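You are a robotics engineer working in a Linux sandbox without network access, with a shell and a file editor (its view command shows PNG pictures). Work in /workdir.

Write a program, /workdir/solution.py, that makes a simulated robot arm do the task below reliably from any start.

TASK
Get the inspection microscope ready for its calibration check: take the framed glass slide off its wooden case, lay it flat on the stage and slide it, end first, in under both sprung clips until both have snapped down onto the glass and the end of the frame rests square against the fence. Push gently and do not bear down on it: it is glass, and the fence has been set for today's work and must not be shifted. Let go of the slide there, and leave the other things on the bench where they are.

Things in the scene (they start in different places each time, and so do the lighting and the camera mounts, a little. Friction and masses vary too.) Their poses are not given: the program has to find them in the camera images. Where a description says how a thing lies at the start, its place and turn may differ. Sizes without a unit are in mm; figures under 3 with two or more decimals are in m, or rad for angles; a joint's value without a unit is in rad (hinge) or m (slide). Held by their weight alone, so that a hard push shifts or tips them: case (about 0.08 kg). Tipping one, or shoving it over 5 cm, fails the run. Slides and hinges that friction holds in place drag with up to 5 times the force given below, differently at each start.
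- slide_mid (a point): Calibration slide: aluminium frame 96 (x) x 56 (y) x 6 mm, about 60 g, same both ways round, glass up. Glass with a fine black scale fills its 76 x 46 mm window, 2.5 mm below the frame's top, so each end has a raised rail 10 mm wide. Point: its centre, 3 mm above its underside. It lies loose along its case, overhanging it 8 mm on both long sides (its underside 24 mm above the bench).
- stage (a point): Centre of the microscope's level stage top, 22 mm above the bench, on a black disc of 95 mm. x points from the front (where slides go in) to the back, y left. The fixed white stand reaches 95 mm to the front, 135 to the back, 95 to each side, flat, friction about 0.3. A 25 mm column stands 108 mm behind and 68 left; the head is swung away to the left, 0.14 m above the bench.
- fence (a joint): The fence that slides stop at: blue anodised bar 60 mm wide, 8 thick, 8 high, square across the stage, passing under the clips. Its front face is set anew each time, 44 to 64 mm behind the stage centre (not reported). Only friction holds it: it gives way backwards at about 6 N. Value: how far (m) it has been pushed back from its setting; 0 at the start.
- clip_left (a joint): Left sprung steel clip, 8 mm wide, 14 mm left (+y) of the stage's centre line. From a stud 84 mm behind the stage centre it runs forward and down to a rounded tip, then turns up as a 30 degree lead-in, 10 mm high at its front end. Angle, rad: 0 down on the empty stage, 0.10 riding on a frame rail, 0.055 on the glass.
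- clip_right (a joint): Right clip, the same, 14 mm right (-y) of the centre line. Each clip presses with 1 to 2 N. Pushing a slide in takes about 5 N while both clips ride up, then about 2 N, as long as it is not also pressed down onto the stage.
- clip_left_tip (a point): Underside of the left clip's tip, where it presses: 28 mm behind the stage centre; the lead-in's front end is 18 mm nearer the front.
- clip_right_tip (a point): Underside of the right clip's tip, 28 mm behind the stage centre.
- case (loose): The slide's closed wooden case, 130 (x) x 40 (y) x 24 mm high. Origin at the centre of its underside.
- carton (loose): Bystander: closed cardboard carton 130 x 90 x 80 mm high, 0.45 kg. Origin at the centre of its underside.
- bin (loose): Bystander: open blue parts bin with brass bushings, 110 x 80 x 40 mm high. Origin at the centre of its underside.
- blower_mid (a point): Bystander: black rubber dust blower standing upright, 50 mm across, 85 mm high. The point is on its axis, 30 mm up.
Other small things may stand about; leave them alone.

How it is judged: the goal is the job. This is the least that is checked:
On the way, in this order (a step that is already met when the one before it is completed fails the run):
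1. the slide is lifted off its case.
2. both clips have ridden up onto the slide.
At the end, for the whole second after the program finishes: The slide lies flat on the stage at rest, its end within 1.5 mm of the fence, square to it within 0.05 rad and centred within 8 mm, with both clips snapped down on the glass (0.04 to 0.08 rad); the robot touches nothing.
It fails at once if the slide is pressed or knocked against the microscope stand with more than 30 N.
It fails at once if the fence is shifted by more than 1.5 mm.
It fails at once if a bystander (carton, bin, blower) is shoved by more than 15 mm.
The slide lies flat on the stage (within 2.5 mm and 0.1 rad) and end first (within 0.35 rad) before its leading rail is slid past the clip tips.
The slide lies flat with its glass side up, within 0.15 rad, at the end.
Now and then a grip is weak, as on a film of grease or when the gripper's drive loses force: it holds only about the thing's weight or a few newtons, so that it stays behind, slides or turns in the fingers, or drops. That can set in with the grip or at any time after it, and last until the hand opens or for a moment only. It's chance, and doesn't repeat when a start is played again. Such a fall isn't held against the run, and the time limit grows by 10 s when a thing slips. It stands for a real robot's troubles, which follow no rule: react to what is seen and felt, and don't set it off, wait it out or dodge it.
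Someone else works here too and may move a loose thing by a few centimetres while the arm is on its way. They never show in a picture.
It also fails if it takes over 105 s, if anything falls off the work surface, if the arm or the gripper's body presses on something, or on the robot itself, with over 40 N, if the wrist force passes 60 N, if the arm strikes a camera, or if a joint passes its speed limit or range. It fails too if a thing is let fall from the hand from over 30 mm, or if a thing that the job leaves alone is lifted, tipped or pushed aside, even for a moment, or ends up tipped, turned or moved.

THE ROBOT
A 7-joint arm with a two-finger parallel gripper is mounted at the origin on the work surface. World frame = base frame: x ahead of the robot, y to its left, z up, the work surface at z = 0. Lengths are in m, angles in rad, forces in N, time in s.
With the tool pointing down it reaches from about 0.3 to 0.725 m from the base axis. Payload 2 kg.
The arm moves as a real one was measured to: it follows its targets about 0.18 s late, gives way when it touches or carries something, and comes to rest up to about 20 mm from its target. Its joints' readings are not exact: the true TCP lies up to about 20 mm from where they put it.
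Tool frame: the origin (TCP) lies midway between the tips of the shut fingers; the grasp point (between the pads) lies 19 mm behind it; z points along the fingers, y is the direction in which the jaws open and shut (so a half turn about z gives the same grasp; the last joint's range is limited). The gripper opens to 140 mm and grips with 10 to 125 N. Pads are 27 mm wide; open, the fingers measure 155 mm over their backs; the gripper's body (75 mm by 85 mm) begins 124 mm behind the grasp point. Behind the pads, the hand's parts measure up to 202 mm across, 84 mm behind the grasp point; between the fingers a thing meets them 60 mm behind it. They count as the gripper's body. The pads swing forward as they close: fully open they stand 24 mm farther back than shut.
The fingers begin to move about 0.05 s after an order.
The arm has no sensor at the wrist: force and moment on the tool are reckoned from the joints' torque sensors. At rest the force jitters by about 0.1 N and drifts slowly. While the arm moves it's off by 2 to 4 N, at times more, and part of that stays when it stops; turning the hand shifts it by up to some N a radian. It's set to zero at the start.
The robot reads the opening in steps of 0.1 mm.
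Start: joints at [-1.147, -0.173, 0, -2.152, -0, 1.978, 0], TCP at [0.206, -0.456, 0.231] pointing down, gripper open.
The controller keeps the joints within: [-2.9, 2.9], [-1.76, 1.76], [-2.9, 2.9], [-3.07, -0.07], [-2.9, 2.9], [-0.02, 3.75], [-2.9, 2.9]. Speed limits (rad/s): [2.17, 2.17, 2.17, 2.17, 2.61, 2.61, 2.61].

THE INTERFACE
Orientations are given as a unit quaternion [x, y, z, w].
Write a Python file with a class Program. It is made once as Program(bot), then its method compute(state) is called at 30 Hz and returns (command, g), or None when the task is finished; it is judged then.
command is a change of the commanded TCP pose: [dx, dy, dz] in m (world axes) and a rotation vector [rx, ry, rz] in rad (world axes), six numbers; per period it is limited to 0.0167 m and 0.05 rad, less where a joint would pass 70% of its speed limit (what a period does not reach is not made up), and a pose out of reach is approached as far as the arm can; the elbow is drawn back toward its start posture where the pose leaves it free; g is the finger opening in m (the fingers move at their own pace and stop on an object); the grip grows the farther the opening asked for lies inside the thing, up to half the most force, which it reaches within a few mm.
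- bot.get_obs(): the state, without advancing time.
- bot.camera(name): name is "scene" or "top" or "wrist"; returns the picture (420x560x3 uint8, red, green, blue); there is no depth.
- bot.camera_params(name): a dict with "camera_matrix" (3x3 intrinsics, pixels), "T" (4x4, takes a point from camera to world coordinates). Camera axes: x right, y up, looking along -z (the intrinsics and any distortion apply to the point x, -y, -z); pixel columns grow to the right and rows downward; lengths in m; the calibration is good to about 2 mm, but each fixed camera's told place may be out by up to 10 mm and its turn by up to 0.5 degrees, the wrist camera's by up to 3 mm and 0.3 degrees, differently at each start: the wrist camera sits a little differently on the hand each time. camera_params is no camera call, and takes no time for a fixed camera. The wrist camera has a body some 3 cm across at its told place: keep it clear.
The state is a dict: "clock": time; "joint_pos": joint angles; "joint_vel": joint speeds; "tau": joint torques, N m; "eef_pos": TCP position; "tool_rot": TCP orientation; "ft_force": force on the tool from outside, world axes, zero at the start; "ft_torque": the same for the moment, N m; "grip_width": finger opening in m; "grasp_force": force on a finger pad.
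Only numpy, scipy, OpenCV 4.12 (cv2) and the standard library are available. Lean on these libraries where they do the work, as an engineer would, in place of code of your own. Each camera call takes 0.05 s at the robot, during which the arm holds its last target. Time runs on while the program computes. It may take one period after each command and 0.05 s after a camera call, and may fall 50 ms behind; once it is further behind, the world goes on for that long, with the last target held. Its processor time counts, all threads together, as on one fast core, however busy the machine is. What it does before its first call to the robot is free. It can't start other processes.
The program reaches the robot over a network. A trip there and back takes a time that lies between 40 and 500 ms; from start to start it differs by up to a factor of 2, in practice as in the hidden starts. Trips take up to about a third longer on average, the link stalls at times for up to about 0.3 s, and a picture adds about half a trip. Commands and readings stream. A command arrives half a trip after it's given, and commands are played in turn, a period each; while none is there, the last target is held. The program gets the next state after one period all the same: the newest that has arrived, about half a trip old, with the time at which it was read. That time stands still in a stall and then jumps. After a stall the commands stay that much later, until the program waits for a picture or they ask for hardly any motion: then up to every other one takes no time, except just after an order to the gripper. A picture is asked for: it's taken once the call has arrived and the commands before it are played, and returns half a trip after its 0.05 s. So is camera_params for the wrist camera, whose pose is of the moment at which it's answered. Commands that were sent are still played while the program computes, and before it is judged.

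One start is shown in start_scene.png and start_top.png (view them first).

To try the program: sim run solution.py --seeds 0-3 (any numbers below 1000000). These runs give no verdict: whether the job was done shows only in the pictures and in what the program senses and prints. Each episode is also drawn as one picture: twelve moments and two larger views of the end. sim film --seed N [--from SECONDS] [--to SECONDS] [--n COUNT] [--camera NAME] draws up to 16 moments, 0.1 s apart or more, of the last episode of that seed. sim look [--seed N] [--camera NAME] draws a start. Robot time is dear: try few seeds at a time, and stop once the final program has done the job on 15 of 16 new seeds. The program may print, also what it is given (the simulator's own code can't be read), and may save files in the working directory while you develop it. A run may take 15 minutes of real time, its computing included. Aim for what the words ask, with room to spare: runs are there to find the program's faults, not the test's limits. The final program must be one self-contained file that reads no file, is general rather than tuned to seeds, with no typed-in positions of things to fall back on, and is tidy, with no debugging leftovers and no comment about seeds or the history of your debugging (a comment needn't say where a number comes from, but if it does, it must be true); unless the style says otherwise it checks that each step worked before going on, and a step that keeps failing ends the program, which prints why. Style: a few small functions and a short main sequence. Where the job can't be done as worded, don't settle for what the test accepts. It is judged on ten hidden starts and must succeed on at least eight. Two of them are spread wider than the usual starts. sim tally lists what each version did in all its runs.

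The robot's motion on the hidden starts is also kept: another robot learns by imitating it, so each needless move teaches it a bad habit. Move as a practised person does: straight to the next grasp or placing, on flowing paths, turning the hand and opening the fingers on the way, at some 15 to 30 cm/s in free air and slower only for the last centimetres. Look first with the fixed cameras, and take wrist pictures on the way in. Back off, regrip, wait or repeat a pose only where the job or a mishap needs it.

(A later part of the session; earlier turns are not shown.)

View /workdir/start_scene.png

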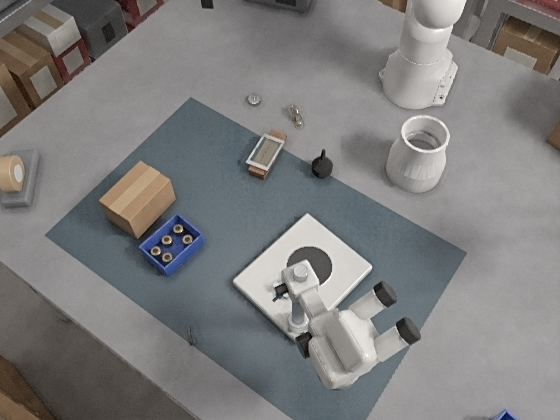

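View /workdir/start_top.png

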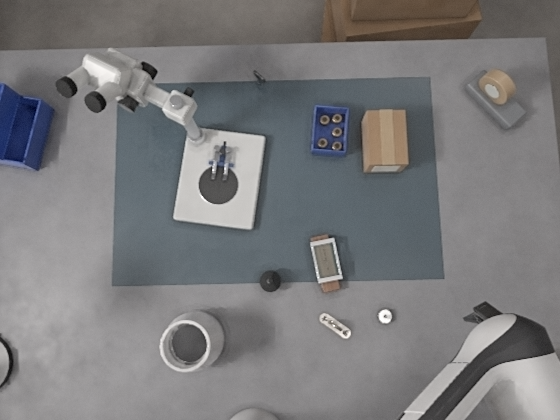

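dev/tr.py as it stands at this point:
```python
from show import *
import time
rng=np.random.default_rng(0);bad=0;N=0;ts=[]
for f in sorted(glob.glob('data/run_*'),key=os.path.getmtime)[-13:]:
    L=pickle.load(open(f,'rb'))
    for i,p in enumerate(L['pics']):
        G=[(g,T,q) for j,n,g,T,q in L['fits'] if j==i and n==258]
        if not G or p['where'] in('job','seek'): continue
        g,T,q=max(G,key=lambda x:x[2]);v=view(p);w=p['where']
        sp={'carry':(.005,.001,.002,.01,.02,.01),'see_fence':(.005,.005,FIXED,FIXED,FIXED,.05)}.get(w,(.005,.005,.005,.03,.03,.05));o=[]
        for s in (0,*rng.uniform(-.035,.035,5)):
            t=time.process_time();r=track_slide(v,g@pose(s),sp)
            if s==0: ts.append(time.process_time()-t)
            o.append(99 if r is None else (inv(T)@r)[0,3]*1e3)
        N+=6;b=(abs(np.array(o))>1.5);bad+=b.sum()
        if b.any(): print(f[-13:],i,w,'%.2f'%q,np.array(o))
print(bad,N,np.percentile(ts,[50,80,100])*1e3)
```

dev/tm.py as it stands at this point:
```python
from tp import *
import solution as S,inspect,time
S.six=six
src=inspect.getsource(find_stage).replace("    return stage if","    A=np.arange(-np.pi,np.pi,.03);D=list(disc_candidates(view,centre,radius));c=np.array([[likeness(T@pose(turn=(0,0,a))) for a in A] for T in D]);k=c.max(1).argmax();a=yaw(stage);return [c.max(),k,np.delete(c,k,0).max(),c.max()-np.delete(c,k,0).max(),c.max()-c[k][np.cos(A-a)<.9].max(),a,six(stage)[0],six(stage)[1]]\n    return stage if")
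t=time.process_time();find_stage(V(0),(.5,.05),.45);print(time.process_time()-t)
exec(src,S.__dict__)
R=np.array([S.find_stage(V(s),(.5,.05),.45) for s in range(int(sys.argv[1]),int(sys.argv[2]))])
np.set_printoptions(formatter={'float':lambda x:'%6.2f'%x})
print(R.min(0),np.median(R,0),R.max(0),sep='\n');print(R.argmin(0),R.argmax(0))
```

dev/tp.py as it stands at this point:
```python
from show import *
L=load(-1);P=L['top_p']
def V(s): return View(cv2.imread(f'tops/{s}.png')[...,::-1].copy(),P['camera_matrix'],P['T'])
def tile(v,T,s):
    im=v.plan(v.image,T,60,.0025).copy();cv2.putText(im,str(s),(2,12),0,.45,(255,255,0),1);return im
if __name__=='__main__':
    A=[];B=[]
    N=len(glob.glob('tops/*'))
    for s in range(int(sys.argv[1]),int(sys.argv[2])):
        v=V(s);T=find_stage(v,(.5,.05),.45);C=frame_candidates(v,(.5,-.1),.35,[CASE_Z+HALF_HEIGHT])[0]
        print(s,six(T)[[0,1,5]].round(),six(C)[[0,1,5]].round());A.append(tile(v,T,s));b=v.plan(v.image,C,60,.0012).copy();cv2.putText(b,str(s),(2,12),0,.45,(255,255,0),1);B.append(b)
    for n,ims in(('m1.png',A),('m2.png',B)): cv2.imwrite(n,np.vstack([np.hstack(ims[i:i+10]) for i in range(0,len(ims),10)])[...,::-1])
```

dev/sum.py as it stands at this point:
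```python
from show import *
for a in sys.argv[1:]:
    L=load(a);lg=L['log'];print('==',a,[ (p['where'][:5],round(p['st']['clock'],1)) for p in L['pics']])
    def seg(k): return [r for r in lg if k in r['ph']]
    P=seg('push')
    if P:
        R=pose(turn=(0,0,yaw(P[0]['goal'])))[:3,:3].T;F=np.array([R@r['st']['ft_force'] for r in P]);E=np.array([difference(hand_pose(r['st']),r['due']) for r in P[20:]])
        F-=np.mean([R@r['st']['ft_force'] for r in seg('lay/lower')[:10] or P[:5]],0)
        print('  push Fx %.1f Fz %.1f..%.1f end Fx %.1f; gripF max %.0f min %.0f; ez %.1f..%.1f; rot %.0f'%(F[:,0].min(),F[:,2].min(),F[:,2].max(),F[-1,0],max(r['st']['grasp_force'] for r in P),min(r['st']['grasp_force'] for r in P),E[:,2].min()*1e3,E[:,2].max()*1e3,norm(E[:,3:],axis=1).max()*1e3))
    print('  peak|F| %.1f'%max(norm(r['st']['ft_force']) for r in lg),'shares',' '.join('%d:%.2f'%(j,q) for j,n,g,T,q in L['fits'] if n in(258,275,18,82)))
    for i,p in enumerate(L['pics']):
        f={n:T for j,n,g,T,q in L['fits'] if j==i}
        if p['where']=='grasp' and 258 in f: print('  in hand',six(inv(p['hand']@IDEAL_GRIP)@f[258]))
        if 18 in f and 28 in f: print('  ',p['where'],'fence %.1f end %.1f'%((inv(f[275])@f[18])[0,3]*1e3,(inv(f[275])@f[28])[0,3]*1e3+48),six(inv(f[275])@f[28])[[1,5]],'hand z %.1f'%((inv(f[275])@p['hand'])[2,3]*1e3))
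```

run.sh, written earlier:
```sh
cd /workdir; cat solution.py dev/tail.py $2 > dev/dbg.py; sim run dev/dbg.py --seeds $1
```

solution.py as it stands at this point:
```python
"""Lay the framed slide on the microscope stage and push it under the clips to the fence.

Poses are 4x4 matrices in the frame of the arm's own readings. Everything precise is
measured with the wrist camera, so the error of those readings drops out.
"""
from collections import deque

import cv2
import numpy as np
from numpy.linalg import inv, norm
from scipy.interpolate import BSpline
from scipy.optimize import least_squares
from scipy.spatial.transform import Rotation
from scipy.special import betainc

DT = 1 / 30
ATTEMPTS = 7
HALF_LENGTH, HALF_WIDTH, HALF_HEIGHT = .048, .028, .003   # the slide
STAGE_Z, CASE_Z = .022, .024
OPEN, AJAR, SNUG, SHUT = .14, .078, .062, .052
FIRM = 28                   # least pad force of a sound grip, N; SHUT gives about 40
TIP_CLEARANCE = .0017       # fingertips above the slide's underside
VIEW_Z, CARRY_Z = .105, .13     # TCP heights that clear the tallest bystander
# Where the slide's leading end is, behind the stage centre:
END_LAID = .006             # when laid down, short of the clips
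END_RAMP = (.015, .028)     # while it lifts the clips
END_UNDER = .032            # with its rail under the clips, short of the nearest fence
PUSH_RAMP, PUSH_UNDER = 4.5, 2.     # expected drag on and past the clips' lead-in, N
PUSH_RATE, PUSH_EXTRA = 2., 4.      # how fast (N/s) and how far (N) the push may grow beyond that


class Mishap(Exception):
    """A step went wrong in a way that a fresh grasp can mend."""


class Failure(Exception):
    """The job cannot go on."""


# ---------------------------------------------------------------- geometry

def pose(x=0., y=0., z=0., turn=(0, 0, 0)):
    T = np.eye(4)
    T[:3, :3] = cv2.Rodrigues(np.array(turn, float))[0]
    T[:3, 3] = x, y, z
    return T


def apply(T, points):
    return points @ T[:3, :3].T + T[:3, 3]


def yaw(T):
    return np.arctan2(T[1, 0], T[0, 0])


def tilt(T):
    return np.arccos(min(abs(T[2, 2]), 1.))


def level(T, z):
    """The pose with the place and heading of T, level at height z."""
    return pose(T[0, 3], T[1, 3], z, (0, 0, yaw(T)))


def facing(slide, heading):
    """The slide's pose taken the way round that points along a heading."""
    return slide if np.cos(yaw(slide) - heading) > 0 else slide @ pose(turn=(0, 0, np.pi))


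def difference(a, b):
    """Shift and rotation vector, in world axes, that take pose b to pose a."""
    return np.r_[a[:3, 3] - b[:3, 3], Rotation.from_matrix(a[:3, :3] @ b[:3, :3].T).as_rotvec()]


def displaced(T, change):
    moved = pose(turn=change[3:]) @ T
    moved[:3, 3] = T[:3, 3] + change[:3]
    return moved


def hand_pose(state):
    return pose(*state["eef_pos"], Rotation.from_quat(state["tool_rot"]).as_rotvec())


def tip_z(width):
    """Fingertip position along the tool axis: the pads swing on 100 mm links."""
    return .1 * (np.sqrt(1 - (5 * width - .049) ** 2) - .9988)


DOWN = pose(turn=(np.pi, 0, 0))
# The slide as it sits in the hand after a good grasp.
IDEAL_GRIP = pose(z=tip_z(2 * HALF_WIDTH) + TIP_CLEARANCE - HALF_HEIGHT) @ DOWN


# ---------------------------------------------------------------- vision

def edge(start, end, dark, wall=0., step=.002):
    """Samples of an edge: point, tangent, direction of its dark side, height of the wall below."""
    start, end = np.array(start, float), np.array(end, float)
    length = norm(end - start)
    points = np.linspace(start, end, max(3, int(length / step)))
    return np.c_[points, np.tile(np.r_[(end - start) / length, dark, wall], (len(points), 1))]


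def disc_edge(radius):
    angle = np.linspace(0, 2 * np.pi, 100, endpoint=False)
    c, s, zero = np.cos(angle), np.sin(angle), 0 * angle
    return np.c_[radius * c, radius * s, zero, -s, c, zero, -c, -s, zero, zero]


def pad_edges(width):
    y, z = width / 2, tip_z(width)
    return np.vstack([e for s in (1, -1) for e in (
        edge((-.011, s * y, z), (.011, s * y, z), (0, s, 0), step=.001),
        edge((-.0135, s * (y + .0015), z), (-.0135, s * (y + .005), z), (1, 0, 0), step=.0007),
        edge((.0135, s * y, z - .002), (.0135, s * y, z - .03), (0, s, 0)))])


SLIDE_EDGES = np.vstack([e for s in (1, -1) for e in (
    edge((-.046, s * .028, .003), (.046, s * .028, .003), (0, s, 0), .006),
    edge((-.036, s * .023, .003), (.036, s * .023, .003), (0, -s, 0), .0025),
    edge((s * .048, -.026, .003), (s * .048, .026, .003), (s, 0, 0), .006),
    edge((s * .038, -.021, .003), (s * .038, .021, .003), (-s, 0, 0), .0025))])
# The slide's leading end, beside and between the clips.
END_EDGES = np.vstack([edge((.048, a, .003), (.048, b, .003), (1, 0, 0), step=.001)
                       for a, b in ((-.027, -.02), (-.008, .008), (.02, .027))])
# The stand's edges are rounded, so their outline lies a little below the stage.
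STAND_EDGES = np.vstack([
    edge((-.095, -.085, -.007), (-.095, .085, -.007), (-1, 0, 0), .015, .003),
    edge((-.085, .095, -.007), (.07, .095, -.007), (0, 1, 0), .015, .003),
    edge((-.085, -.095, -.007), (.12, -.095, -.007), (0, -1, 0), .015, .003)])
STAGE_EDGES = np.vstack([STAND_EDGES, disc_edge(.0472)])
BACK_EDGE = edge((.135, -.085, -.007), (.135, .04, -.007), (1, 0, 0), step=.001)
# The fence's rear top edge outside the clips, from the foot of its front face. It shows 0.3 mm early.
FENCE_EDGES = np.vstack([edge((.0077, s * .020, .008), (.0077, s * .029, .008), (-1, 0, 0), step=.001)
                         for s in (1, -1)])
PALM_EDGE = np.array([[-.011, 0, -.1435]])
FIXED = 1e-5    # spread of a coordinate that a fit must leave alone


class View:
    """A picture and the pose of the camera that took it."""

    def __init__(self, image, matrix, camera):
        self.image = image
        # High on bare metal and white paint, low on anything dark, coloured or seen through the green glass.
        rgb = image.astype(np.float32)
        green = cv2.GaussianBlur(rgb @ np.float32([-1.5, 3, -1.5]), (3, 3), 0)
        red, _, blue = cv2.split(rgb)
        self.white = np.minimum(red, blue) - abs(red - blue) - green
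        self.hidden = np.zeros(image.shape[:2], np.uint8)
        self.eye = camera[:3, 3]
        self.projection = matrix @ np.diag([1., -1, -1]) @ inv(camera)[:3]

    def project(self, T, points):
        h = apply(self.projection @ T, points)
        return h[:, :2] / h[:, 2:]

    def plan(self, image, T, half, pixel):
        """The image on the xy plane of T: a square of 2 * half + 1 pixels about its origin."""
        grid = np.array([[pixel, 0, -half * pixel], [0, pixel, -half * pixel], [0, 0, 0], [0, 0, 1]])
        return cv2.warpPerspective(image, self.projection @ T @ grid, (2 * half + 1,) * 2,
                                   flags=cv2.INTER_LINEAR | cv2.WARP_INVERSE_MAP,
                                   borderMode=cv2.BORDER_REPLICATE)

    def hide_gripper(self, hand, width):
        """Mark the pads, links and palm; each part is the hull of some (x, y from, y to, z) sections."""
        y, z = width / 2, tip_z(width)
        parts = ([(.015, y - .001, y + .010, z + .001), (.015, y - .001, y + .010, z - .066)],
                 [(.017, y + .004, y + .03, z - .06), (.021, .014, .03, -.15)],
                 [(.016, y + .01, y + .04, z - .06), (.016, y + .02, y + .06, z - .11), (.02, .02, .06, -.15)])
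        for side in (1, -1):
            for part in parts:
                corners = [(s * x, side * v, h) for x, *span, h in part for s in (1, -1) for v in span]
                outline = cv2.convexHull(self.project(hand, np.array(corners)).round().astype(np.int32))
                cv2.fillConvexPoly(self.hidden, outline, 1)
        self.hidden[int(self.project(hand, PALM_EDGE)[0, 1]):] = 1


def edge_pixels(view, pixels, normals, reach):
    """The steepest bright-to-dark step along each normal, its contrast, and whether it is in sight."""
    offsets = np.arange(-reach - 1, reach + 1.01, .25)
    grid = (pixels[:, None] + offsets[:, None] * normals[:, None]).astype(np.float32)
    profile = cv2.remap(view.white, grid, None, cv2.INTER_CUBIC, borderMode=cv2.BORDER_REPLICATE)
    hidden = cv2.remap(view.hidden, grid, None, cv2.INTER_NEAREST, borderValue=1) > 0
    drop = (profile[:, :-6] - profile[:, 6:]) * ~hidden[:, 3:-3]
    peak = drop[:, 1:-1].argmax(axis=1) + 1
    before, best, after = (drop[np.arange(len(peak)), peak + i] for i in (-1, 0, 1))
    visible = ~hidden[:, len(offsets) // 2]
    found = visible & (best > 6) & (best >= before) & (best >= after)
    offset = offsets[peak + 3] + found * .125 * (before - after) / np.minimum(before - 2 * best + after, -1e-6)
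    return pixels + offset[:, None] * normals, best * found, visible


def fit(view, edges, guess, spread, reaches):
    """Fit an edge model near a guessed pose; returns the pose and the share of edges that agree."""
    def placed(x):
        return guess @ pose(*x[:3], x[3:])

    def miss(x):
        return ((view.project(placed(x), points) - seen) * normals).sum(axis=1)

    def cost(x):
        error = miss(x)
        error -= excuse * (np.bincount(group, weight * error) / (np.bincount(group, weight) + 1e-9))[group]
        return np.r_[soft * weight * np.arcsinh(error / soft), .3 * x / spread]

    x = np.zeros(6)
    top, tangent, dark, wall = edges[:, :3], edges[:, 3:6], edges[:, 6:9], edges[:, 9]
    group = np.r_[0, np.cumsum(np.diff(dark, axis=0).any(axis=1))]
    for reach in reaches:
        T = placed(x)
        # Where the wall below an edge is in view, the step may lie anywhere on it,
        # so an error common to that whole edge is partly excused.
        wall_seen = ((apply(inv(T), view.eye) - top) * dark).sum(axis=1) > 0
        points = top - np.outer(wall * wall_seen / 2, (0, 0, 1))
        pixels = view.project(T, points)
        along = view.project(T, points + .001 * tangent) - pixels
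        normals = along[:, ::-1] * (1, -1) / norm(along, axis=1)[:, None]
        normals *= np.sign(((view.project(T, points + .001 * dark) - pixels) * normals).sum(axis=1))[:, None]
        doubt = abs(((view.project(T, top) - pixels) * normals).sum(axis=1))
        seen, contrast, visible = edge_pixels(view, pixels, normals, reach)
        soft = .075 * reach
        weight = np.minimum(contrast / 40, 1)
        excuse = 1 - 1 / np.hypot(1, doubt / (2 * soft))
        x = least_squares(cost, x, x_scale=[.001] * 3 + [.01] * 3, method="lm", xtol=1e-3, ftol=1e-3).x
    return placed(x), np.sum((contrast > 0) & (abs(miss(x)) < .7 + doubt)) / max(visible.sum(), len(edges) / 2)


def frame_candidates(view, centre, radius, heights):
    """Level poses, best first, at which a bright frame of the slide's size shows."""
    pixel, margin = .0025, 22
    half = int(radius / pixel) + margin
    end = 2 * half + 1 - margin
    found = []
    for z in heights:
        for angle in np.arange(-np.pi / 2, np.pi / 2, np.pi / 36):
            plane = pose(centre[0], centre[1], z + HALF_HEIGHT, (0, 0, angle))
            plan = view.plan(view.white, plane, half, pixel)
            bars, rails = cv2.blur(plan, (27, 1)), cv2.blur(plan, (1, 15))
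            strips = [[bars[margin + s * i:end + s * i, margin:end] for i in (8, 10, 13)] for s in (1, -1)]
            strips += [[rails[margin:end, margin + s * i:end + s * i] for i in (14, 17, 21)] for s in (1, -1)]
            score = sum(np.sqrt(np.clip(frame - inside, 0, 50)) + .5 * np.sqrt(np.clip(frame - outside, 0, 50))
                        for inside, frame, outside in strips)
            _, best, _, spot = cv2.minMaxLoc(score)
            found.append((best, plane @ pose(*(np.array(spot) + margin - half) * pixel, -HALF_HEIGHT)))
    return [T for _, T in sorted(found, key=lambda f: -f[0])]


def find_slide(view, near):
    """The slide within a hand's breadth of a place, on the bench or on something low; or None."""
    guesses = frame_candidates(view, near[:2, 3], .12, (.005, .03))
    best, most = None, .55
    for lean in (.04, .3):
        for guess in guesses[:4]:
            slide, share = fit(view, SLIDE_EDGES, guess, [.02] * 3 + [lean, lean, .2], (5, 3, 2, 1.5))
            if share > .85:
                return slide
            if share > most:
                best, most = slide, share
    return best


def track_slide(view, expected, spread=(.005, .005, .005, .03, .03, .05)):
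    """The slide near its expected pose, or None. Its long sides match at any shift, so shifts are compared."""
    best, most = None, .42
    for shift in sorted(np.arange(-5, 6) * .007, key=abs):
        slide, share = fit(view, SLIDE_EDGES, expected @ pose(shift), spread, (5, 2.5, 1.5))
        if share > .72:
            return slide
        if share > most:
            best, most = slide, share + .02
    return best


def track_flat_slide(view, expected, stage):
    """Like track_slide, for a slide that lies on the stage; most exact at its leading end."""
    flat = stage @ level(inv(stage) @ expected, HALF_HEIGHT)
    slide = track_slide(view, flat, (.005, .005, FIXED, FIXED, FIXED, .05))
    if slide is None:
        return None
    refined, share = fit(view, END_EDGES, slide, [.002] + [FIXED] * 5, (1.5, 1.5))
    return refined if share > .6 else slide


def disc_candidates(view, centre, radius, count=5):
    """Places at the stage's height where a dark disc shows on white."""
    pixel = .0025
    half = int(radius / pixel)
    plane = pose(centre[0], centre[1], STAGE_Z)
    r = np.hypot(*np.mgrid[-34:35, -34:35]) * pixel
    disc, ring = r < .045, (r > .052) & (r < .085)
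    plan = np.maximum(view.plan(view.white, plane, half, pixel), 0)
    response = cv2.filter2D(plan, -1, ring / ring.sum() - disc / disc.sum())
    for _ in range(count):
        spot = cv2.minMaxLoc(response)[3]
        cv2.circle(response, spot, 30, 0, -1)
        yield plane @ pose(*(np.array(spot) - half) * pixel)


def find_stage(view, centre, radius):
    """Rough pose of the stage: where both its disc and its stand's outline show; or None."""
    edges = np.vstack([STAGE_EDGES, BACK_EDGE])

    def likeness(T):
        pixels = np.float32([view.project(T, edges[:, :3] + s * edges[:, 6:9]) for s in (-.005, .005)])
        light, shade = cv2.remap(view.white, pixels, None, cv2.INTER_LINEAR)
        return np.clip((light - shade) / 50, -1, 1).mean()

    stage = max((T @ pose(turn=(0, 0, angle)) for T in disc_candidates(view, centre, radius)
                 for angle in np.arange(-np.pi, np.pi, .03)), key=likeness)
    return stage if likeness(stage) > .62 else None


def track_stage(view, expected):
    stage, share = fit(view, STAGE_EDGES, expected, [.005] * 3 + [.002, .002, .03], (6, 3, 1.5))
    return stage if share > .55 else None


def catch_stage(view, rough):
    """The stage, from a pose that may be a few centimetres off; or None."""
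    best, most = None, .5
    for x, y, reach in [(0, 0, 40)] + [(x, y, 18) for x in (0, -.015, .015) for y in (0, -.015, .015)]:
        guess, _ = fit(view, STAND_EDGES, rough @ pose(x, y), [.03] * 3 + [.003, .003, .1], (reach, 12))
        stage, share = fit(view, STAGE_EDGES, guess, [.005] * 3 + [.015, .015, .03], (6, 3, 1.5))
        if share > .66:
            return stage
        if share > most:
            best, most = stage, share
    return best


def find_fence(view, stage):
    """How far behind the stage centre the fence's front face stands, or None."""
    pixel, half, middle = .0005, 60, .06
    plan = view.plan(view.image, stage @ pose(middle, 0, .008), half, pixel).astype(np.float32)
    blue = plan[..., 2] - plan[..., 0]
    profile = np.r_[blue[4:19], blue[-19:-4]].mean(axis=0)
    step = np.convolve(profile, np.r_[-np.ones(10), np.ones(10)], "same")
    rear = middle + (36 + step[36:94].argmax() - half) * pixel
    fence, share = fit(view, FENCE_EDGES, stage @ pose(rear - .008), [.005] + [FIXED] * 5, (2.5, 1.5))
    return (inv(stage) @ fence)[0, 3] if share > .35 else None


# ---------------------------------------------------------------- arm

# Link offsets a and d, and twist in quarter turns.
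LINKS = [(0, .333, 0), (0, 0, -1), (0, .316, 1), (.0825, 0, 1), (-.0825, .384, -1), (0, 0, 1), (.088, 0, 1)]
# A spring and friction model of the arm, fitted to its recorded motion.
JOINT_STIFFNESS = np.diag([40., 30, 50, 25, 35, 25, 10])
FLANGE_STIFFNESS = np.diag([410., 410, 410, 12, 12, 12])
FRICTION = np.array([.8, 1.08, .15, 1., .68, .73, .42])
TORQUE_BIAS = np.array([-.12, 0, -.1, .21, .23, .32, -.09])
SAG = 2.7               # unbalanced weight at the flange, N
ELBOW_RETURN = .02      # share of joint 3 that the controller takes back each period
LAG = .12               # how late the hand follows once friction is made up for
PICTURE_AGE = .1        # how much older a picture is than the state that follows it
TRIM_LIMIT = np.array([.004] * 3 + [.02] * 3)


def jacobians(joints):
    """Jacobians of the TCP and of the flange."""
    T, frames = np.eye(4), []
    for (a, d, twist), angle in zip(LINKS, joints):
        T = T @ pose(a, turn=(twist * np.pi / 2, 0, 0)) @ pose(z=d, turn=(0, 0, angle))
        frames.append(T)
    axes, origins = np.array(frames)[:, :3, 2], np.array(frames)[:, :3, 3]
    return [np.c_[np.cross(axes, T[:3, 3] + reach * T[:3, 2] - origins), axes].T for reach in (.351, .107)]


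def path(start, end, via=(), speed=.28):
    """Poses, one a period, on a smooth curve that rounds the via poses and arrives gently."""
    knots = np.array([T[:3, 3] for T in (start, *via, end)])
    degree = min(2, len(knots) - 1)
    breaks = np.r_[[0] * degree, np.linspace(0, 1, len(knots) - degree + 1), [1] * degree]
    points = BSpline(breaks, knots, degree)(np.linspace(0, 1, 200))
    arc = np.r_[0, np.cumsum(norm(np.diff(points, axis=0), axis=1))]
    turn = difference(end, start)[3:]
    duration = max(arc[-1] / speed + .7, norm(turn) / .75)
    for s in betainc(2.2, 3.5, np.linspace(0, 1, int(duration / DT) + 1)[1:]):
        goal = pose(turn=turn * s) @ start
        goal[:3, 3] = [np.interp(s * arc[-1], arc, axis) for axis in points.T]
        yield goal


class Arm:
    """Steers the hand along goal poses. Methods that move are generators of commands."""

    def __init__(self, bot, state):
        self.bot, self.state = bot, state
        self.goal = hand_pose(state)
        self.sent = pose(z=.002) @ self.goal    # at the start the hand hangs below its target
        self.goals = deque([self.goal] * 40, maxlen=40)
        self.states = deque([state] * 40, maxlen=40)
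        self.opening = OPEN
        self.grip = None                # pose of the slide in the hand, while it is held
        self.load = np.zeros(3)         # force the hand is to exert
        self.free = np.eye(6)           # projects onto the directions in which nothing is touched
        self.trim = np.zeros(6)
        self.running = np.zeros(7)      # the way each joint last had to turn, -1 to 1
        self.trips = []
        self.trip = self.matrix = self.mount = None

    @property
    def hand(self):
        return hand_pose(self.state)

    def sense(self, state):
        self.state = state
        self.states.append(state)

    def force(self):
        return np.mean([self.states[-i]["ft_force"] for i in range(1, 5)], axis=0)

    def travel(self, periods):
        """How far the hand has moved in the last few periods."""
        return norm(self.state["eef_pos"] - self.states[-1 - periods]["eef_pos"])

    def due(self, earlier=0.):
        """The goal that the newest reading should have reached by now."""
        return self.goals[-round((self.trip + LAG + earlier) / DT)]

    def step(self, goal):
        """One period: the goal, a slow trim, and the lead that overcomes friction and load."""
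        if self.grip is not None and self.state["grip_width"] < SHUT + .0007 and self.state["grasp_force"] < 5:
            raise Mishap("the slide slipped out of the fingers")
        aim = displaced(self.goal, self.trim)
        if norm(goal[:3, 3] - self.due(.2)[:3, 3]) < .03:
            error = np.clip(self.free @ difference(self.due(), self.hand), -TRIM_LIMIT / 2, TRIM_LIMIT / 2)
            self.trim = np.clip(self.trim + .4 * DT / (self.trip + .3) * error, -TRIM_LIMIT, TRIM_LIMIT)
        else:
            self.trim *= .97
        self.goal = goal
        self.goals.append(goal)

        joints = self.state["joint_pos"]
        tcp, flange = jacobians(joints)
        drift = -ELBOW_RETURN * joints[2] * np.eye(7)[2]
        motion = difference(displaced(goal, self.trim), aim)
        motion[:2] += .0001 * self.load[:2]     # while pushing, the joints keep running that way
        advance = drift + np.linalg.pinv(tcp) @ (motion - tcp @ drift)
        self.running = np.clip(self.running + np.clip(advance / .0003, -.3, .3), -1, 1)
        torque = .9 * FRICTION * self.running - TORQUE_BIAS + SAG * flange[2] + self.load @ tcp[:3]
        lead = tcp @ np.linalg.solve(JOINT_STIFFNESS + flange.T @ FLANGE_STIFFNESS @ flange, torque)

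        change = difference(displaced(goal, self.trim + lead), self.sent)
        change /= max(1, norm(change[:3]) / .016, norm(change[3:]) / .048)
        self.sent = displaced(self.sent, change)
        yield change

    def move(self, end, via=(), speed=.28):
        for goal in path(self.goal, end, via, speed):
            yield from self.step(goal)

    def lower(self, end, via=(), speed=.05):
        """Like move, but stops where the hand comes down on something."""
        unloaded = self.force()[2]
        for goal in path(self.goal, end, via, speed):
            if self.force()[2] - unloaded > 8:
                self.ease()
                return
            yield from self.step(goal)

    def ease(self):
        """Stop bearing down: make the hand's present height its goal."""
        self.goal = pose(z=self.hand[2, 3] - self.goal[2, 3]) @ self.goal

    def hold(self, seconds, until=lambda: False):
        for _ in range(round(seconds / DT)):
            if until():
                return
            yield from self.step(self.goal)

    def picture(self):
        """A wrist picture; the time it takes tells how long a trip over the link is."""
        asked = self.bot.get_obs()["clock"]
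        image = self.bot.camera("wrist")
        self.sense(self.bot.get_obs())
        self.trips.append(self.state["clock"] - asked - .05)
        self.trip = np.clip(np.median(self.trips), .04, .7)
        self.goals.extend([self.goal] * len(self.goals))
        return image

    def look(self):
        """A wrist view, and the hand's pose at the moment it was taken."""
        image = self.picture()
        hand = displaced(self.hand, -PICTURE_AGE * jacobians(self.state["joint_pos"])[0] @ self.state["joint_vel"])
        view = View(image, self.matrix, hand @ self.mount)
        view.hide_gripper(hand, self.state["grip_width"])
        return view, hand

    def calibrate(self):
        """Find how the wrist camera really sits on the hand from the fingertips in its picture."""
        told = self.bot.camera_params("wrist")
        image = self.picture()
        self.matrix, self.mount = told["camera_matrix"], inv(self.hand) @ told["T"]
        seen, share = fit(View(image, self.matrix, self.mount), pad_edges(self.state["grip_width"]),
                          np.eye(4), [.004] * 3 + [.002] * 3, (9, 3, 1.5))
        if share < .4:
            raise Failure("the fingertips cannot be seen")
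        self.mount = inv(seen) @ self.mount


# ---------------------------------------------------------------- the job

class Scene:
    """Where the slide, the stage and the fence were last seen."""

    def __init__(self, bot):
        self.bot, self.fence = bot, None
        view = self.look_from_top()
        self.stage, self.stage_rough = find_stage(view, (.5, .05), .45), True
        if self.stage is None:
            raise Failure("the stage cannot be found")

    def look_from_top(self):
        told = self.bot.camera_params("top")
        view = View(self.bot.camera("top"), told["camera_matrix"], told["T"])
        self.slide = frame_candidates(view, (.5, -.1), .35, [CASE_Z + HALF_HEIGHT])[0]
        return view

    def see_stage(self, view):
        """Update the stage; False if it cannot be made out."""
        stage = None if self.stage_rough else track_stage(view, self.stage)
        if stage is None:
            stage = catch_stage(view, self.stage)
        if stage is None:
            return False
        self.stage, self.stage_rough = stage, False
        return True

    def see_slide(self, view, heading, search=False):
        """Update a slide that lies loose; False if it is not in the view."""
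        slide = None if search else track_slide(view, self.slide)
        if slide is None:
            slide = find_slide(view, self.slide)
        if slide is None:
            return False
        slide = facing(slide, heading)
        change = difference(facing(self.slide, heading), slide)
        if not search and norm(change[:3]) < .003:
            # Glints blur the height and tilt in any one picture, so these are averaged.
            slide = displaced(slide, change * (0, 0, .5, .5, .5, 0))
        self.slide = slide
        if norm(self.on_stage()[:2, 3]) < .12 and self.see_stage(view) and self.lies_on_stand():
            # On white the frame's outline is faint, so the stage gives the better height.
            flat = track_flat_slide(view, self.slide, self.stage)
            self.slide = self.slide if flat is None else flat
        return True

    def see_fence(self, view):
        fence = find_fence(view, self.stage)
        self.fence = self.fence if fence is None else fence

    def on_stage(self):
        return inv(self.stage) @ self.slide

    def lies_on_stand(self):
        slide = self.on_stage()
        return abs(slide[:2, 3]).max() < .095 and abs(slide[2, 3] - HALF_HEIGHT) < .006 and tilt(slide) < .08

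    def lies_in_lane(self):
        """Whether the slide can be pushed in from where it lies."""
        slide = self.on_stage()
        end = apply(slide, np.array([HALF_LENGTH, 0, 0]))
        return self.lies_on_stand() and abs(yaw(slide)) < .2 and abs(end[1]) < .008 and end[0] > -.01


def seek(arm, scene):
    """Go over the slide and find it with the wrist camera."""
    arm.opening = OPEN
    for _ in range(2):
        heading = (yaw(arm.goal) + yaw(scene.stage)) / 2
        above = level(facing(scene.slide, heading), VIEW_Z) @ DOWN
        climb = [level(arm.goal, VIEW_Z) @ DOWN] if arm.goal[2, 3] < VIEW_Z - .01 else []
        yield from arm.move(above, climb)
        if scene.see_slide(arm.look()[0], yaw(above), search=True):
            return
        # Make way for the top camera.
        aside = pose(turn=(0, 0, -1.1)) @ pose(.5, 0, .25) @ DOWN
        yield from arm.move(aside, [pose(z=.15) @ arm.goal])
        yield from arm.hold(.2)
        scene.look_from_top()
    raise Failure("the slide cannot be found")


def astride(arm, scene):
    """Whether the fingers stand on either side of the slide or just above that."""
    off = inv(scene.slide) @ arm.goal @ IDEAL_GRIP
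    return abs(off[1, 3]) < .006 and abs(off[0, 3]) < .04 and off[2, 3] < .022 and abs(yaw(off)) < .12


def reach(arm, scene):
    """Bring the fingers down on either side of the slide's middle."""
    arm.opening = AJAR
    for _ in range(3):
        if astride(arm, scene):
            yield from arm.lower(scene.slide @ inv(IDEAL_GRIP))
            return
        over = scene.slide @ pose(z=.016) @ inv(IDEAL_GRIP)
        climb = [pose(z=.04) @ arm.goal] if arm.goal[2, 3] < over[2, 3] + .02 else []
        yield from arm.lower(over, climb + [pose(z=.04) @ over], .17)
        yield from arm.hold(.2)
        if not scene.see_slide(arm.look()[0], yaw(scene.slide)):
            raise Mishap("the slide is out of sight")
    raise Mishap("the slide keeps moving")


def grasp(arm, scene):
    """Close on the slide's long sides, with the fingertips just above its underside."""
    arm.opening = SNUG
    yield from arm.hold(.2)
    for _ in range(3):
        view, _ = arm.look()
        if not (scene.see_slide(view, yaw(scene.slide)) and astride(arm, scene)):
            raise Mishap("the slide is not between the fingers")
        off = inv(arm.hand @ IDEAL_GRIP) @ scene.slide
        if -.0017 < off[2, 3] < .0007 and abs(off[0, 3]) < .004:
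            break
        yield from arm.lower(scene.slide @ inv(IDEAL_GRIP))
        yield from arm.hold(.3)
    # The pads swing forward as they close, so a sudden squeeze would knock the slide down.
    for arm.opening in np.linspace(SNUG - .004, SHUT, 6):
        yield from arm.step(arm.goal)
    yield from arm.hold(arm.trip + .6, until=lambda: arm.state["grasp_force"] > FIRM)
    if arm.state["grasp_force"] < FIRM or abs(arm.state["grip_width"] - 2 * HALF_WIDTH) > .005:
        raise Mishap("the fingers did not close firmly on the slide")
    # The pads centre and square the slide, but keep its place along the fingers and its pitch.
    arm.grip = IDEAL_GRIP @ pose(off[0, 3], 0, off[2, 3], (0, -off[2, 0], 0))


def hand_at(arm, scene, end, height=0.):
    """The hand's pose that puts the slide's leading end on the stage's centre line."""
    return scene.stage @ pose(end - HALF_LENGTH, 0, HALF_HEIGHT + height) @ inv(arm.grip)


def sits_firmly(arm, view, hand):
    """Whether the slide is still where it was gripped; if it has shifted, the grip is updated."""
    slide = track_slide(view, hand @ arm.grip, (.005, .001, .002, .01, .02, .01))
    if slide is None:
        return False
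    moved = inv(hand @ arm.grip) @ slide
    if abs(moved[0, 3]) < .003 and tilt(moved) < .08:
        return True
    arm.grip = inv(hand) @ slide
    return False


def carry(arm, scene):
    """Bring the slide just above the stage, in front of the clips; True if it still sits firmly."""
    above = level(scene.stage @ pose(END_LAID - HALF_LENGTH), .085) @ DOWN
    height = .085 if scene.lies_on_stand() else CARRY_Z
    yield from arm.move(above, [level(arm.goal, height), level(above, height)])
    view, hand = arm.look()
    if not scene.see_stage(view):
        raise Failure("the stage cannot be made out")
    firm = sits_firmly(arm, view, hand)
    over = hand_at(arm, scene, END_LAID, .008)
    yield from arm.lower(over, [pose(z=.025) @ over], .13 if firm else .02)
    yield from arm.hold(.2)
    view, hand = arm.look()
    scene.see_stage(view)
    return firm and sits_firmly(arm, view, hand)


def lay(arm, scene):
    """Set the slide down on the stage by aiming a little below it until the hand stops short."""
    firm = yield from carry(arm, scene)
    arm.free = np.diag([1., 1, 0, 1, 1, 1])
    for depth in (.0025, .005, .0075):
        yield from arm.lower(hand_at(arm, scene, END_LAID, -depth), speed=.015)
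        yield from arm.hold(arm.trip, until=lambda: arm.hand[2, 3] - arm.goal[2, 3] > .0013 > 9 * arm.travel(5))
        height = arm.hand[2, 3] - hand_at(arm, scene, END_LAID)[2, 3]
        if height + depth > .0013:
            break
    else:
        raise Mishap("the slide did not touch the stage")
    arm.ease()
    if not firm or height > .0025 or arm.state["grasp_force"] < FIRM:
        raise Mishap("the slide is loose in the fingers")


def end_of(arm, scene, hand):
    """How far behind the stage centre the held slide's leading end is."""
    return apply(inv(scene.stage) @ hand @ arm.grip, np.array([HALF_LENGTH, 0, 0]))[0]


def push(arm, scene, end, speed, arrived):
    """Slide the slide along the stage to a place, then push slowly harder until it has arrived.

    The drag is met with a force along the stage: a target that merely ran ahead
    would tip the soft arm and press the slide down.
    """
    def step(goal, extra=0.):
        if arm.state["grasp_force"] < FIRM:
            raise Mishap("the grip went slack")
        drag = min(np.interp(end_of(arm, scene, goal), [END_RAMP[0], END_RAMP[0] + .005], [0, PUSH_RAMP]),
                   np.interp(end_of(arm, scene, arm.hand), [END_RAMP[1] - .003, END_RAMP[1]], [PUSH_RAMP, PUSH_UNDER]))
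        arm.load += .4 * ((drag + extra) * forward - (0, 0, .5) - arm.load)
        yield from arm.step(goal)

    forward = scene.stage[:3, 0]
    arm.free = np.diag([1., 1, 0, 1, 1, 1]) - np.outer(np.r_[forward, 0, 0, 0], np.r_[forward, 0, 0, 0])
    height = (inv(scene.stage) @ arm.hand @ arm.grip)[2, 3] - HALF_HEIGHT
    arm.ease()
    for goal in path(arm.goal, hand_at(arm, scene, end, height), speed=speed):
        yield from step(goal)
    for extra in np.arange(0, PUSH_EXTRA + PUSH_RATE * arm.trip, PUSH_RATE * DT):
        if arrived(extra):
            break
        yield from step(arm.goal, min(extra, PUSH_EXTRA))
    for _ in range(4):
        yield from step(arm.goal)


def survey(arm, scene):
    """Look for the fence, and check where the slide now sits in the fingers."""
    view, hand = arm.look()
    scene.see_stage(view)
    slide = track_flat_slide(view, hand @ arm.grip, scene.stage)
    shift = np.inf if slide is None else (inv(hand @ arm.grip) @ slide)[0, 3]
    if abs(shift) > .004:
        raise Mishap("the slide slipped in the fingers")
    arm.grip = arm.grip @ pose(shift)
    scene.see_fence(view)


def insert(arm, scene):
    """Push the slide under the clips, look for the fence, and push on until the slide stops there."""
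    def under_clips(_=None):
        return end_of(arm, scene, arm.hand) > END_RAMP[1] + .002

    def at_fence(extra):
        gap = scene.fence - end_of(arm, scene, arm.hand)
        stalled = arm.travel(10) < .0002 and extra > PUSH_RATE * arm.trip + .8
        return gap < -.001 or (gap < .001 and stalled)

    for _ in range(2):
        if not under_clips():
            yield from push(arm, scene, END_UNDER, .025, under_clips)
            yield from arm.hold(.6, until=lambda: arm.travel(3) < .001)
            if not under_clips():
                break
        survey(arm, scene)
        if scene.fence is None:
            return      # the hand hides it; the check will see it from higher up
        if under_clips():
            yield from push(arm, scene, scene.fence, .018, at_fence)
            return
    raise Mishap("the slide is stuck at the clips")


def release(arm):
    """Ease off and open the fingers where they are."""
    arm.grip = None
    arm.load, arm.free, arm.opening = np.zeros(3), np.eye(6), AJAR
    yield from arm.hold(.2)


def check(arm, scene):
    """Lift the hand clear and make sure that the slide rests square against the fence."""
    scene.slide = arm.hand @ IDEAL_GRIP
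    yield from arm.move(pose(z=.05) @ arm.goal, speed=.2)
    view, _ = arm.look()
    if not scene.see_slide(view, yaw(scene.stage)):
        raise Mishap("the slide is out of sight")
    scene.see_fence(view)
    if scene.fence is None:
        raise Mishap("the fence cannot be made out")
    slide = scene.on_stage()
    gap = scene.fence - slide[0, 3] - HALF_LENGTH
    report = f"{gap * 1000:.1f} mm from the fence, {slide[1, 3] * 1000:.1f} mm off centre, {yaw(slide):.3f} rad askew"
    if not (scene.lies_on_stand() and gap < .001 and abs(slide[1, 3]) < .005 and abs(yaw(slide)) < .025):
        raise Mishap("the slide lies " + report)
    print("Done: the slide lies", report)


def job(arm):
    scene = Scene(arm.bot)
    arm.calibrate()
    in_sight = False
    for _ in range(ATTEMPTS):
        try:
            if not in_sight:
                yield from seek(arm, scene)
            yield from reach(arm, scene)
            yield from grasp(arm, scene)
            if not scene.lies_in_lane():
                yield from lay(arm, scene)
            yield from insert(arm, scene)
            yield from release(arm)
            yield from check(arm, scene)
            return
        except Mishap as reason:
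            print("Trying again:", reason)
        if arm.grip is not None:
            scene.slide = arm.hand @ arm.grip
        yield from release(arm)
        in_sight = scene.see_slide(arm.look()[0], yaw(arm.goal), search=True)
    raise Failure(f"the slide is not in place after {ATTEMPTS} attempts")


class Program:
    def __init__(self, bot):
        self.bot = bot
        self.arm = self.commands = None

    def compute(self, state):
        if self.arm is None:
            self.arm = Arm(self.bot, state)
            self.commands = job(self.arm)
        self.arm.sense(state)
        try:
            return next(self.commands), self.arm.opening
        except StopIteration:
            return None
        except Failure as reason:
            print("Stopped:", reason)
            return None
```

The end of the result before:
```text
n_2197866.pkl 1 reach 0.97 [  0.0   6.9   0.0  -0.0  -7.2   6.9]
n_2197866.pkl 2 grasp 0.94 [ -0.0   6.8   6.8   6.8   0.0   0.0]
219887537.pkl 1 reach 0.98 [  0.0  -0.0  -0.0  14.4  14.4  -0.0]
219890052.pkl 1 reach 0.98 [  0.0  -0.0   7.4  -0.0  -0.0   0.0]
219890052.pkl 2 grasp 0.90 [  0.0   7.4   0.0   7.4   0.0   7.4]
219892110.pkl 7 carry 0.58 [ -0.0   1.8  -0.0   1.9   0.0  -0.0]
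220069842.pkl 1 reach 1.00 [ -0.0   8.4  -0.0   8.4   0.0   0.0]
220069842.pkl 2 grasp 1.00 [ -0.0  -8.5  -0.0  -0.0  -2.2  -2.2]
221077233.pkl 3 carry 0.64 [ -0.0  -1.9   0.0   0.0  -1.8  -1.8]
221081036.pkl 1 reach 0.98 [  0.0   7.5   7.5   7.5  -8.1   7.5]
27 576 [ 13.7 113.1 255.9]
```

```bash
cd /workdir && python3 - <<'E'
s=open('solution.py').read()
def r(a,b):
    global s
    assert s.count(a)==1,a
    s=s.replace(a,b)
i=s.index('    """The slide near its expected pose, or None.');j=s.index("def track_flat_slide(")
s=s[:i]+'''    """The slide near its expected pose, or None."""
    slide, share = fit(view, SLIDE_EDGES, expected, spread, (5, 2.5, 1.5))
    if share < .9:
        # The long sides match at any lengthwise shift, so the likeliest other place is tried too.
        rival = max((slide @ pose(s * shift) for shift in np.arange(.004, .04, .0015) for s in (1, -1)),
                    key=lambda T: likeness(view, SLIDE_EDGES, T, .0015))
        other, other_share = fit(view, SLIDE_EDGES, rival, spread, (2.5, 1.5))
        if other_share > share + .02:
            slide, share = other, other_share
    return slide if share > .42 else None


'''+s[j:]
i=s.index("    edges = np.vstack([STAGE_EDGES, BACK_EDGE])");j=s.index("def track_stage(")
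s=s[:i]+'''    edges = np.vstack([STAGE_EDGES, BACK_EDGE])
    stage = max((T @ pose(turn=(0, 0, angle)) for T in disc_candidates(view, centre, radius)
                 for angle in np.arange(-np.pi, np.pi, .03)), key=lambda T: likeness(view, edges, T, .005))
    return stage if likeness(view, edges, stage, .005) > .62 else None


'''+s[j:]
r("def frame_candidates(",'''def likeness(view, edges, T, margin):
    """A quick score, up to 1, for an edge model at a pose: bright on one side and dark on the other."""
    pixels = np.float32([view.project(T, edges[:, :3] + s * edges[:, 6:9]) for s in (-margin, margin)])
    light, shade = cv2.remap(view.white, pixels, None, cv2.INTER_LINEAR)
    return np.clip((light - shade) / 50, -1, 1).mean()


def frame_candidates(''')
open('solution.py','w').write(s)
E
python3 dev/tr.py
```

```text
219887537.pkl 6 carry 0.65 [  0.0  99.0  99.0  99.0  -0.1  99.0]
219892110.pkl 7 carry 0.58 [ -0.0   1.9   1.9  -2.6  -0.0   1.8]
219900007.pkl 9 carry 0.73 [  0.0  -6.0  -0.0   0.1   0.1   0.1]
220073058.pkl 6 see_fence 0.65 [  0.0   0.0   0.0  -0.0   0.0   2.0]
221077233.pkl 3 carry 0.64 [ -0.0  -0.1   0.0  -1.9  -0.1  -0.0]
221077233.pkl 5 see_fence 0.74 [ -0.0  -0.0  -0.0  -0.0   2.2  -0.0]
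221077560.pkl 3 carry 0.46 [  0.0  -1.5  99.0  99.0  99.0  99.0]
17 576 [ 22.4  31.9  40.5]
```

```bash
cd /workdir && sed -i 's/    return firm and sits_firmly(arm, view, hand)/    return sits_firmly(arm, view, hand) and firm/' solution.py && python3 dev/tm.py 0 3 2>&1 | tail -1; python3 dev/tp.py 0 20 | sed -n '6p;14p'; cat > dev/grease.py <<'E'
_G={'on':0}
_sense=Arm.sense
def sense(self,st):
    if _G['on']==1 and st['grip_width']<.057: st=dict(st,grasp_force=40.,grip_width=.0534)
    _sense(self,st)
Arm.sense=sense
def _hook(s,st,r):
    # test only: a grip that looks firm but holds about 1 N, from the first (or second) push until the hand opens
    ph=_L['log'][-1]['ph'];n=sum(p['where']=='survey' for p in _L['pics'])
    if _G['on']==0 and 'push' in ph and n>=WHEN: _G['on']=1
    if _G['on']==1 and r[1]>.06: _G['on']=2
    return (r[0],.0558) if _G['on']==1 else r
WHEN=0
E
sh dev/run.sh 200 dev/grease.py | tee out.txt | grep -v drawn;  sh dev/run.sh 201 dev/blind.py | tee -a out.txt | grep -v drawn; python3 dev/sum.py $(grep -o 'run_[0-9]*' out.txt | cut -c5-)
```

```text
TypeError: likeness() missing 3 required positional arguments: 'edges', 'T', and 'margin'
5 [612.0  85.0 -82.0] [569.0 -316.0 -611.0]
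13 [645.0  45.0 -112.0] [571.0 -128.0 524.0]
seed 200: ran (27.89 s, 0.51 s of it while the program computed)
  peaks (forces smoothed over 0.04 s; joint_speed as a share of its limit): {'wrist_N': 4.97, 'joint_speed': 0.27}
  printed:
    Trying again: the slide slipped in the fingers
    Done: the slide lies 0.6 mm from the fence, 0.9 mm off centre, 0.003 rad askew
    /workdir/data/run_221366769.pkl trip 0.37
1 run
seed 201: ran (29.33 s, 0.42 s of it while the program computed)
  peaks (forces smoothed over 0.04 s; joint_speed as a share of its limit): {'wrist_N': 6.21, 'joint_speed': 0.28}
  printed:
    Trying again: the slide is loose in the fingers
    Trying again: the slide lies 17.4 mm from the fence, -0.0 mm off centre, -0.008 rad askew
    Done: the slide lies -0.1 mm from the fence, 1.5 mm off centre, 0.004 rad askew
    /workdir/data/run_221418857.pkl trip 0.31
1 run
== 221366769 [('seek', 3.8), ('reach', 5.5), ('grasp', 7.1), ('carry', 10.3), ('carry', 12.1), ('surve', 16.2), ('job', 16.7), ('grasp', 18.6), ('surve', 21.8), ('check', 26.4)]
  push Fx -4.0 Fz -2.3..2.7 end Fx -3.0; gripF max 40 min 3; ez -0.9..1.3; rot 14
  peak|F| 5.1 shares -1:0.88 0:0.97 1:0.79 1:0.66 2:0.80 2:0.57 3:0.64 3:0.46 3:0.47 3:0.47 3:0.28 3:0.26 3:0.29 3:0.45 3:0.24 3:0.69 3:0.56 3:0.42 4:0.87 4:0.72 4:0.50 5:0.91 5:0.52 5:0.70 6:0.73 6:0.73 6:0.73 6:0.45 6:0.73 6:0.74 6:0.73 6:0.43 6:0.90 6:0.72 6:0.52 7:0.79 7:0.55 7:0.82 7:0.69 7:0.50 8:0.81 8:0.71 8:0.57 8:0.83 9:0.88 9:0.72 9:0.86 9:0.88 9:0.84 9:0.72
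  in hand [ 16.8   0.6  -0.9 -44.0 -16.5   0.2]
  in hand [ -9.2  -0.6   0.3   1.0  -3.4  -0.8]
   survey fence 55.1 end 40.6 [ -1.0  -5.8] hand z 0.3
   check fence 55.4 end 54.8 [  0.9   3.4] hand z 49.9
== 221418857 [('seek', 3.1), ('reach', 4.8), ('grasp', 6.5), ('carry', 9.8), ('carry', 11.6), ('job', 13.6), ('grasp', 14.9), ('surve', 18.0), ('check', 19.5), ('job', 20.0), ('reach', 21.6), ('grasp', 23.1), ('surve', 23.9), ('check', 27.9)]
  push Fx -5.7 Fz -1.8..7.2 end Fx -4.6; gripF max 40 min 37; ez 0.0..0.6; rot 8
  peak|F| 8.6 shares -1:0.80 0:0.97 1:0.93 2:0.85 2:0.63 3:0.89 3:0.62 3:0.49 4:0.92 4:0.80 4:0.58 5:0.87 5:0.93 5:0.75 5:0.63 6:0.84 6:0.64 6:0.89 6:0.73 6:0.60 7:0.84 7:0.71 7:0.54 8:0.81 8:0.66 8:0.85 8:0.81 8:0.68 8:0.83 9:0.80 9:0.80 9:0.80 9:0.80 9:0.81 9:0.80 9:0.80 9:0.80 9:0.85 9:0.80 9:0.67 10:0.79 10:0.69 10:0.84 10:0.78 10:0.69 11:0.74 11:0.63 11:0.83 11:0.76 11:0.64 12:0.82 12:0.71 12:0.56 13:0.79 13:0.59 13:0.90 13:0.90 13:0.56 13:1.00
  in hand [  7.7   0.7  -0.6 -36.3 -17.7   0.2]
  in hand [ -7.4   0.1  -0.4   0.1   1.4  -4.9]
   check fence 57.2 end 39.8 [ -0.0  -7.9] hand z 50.6
  in hand [ 14.9   1.1   0.0   0.6  -1.5   3.1]
   check fence 56.8 end 56.9 [  1.5   3.7] hand z 50.0
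```

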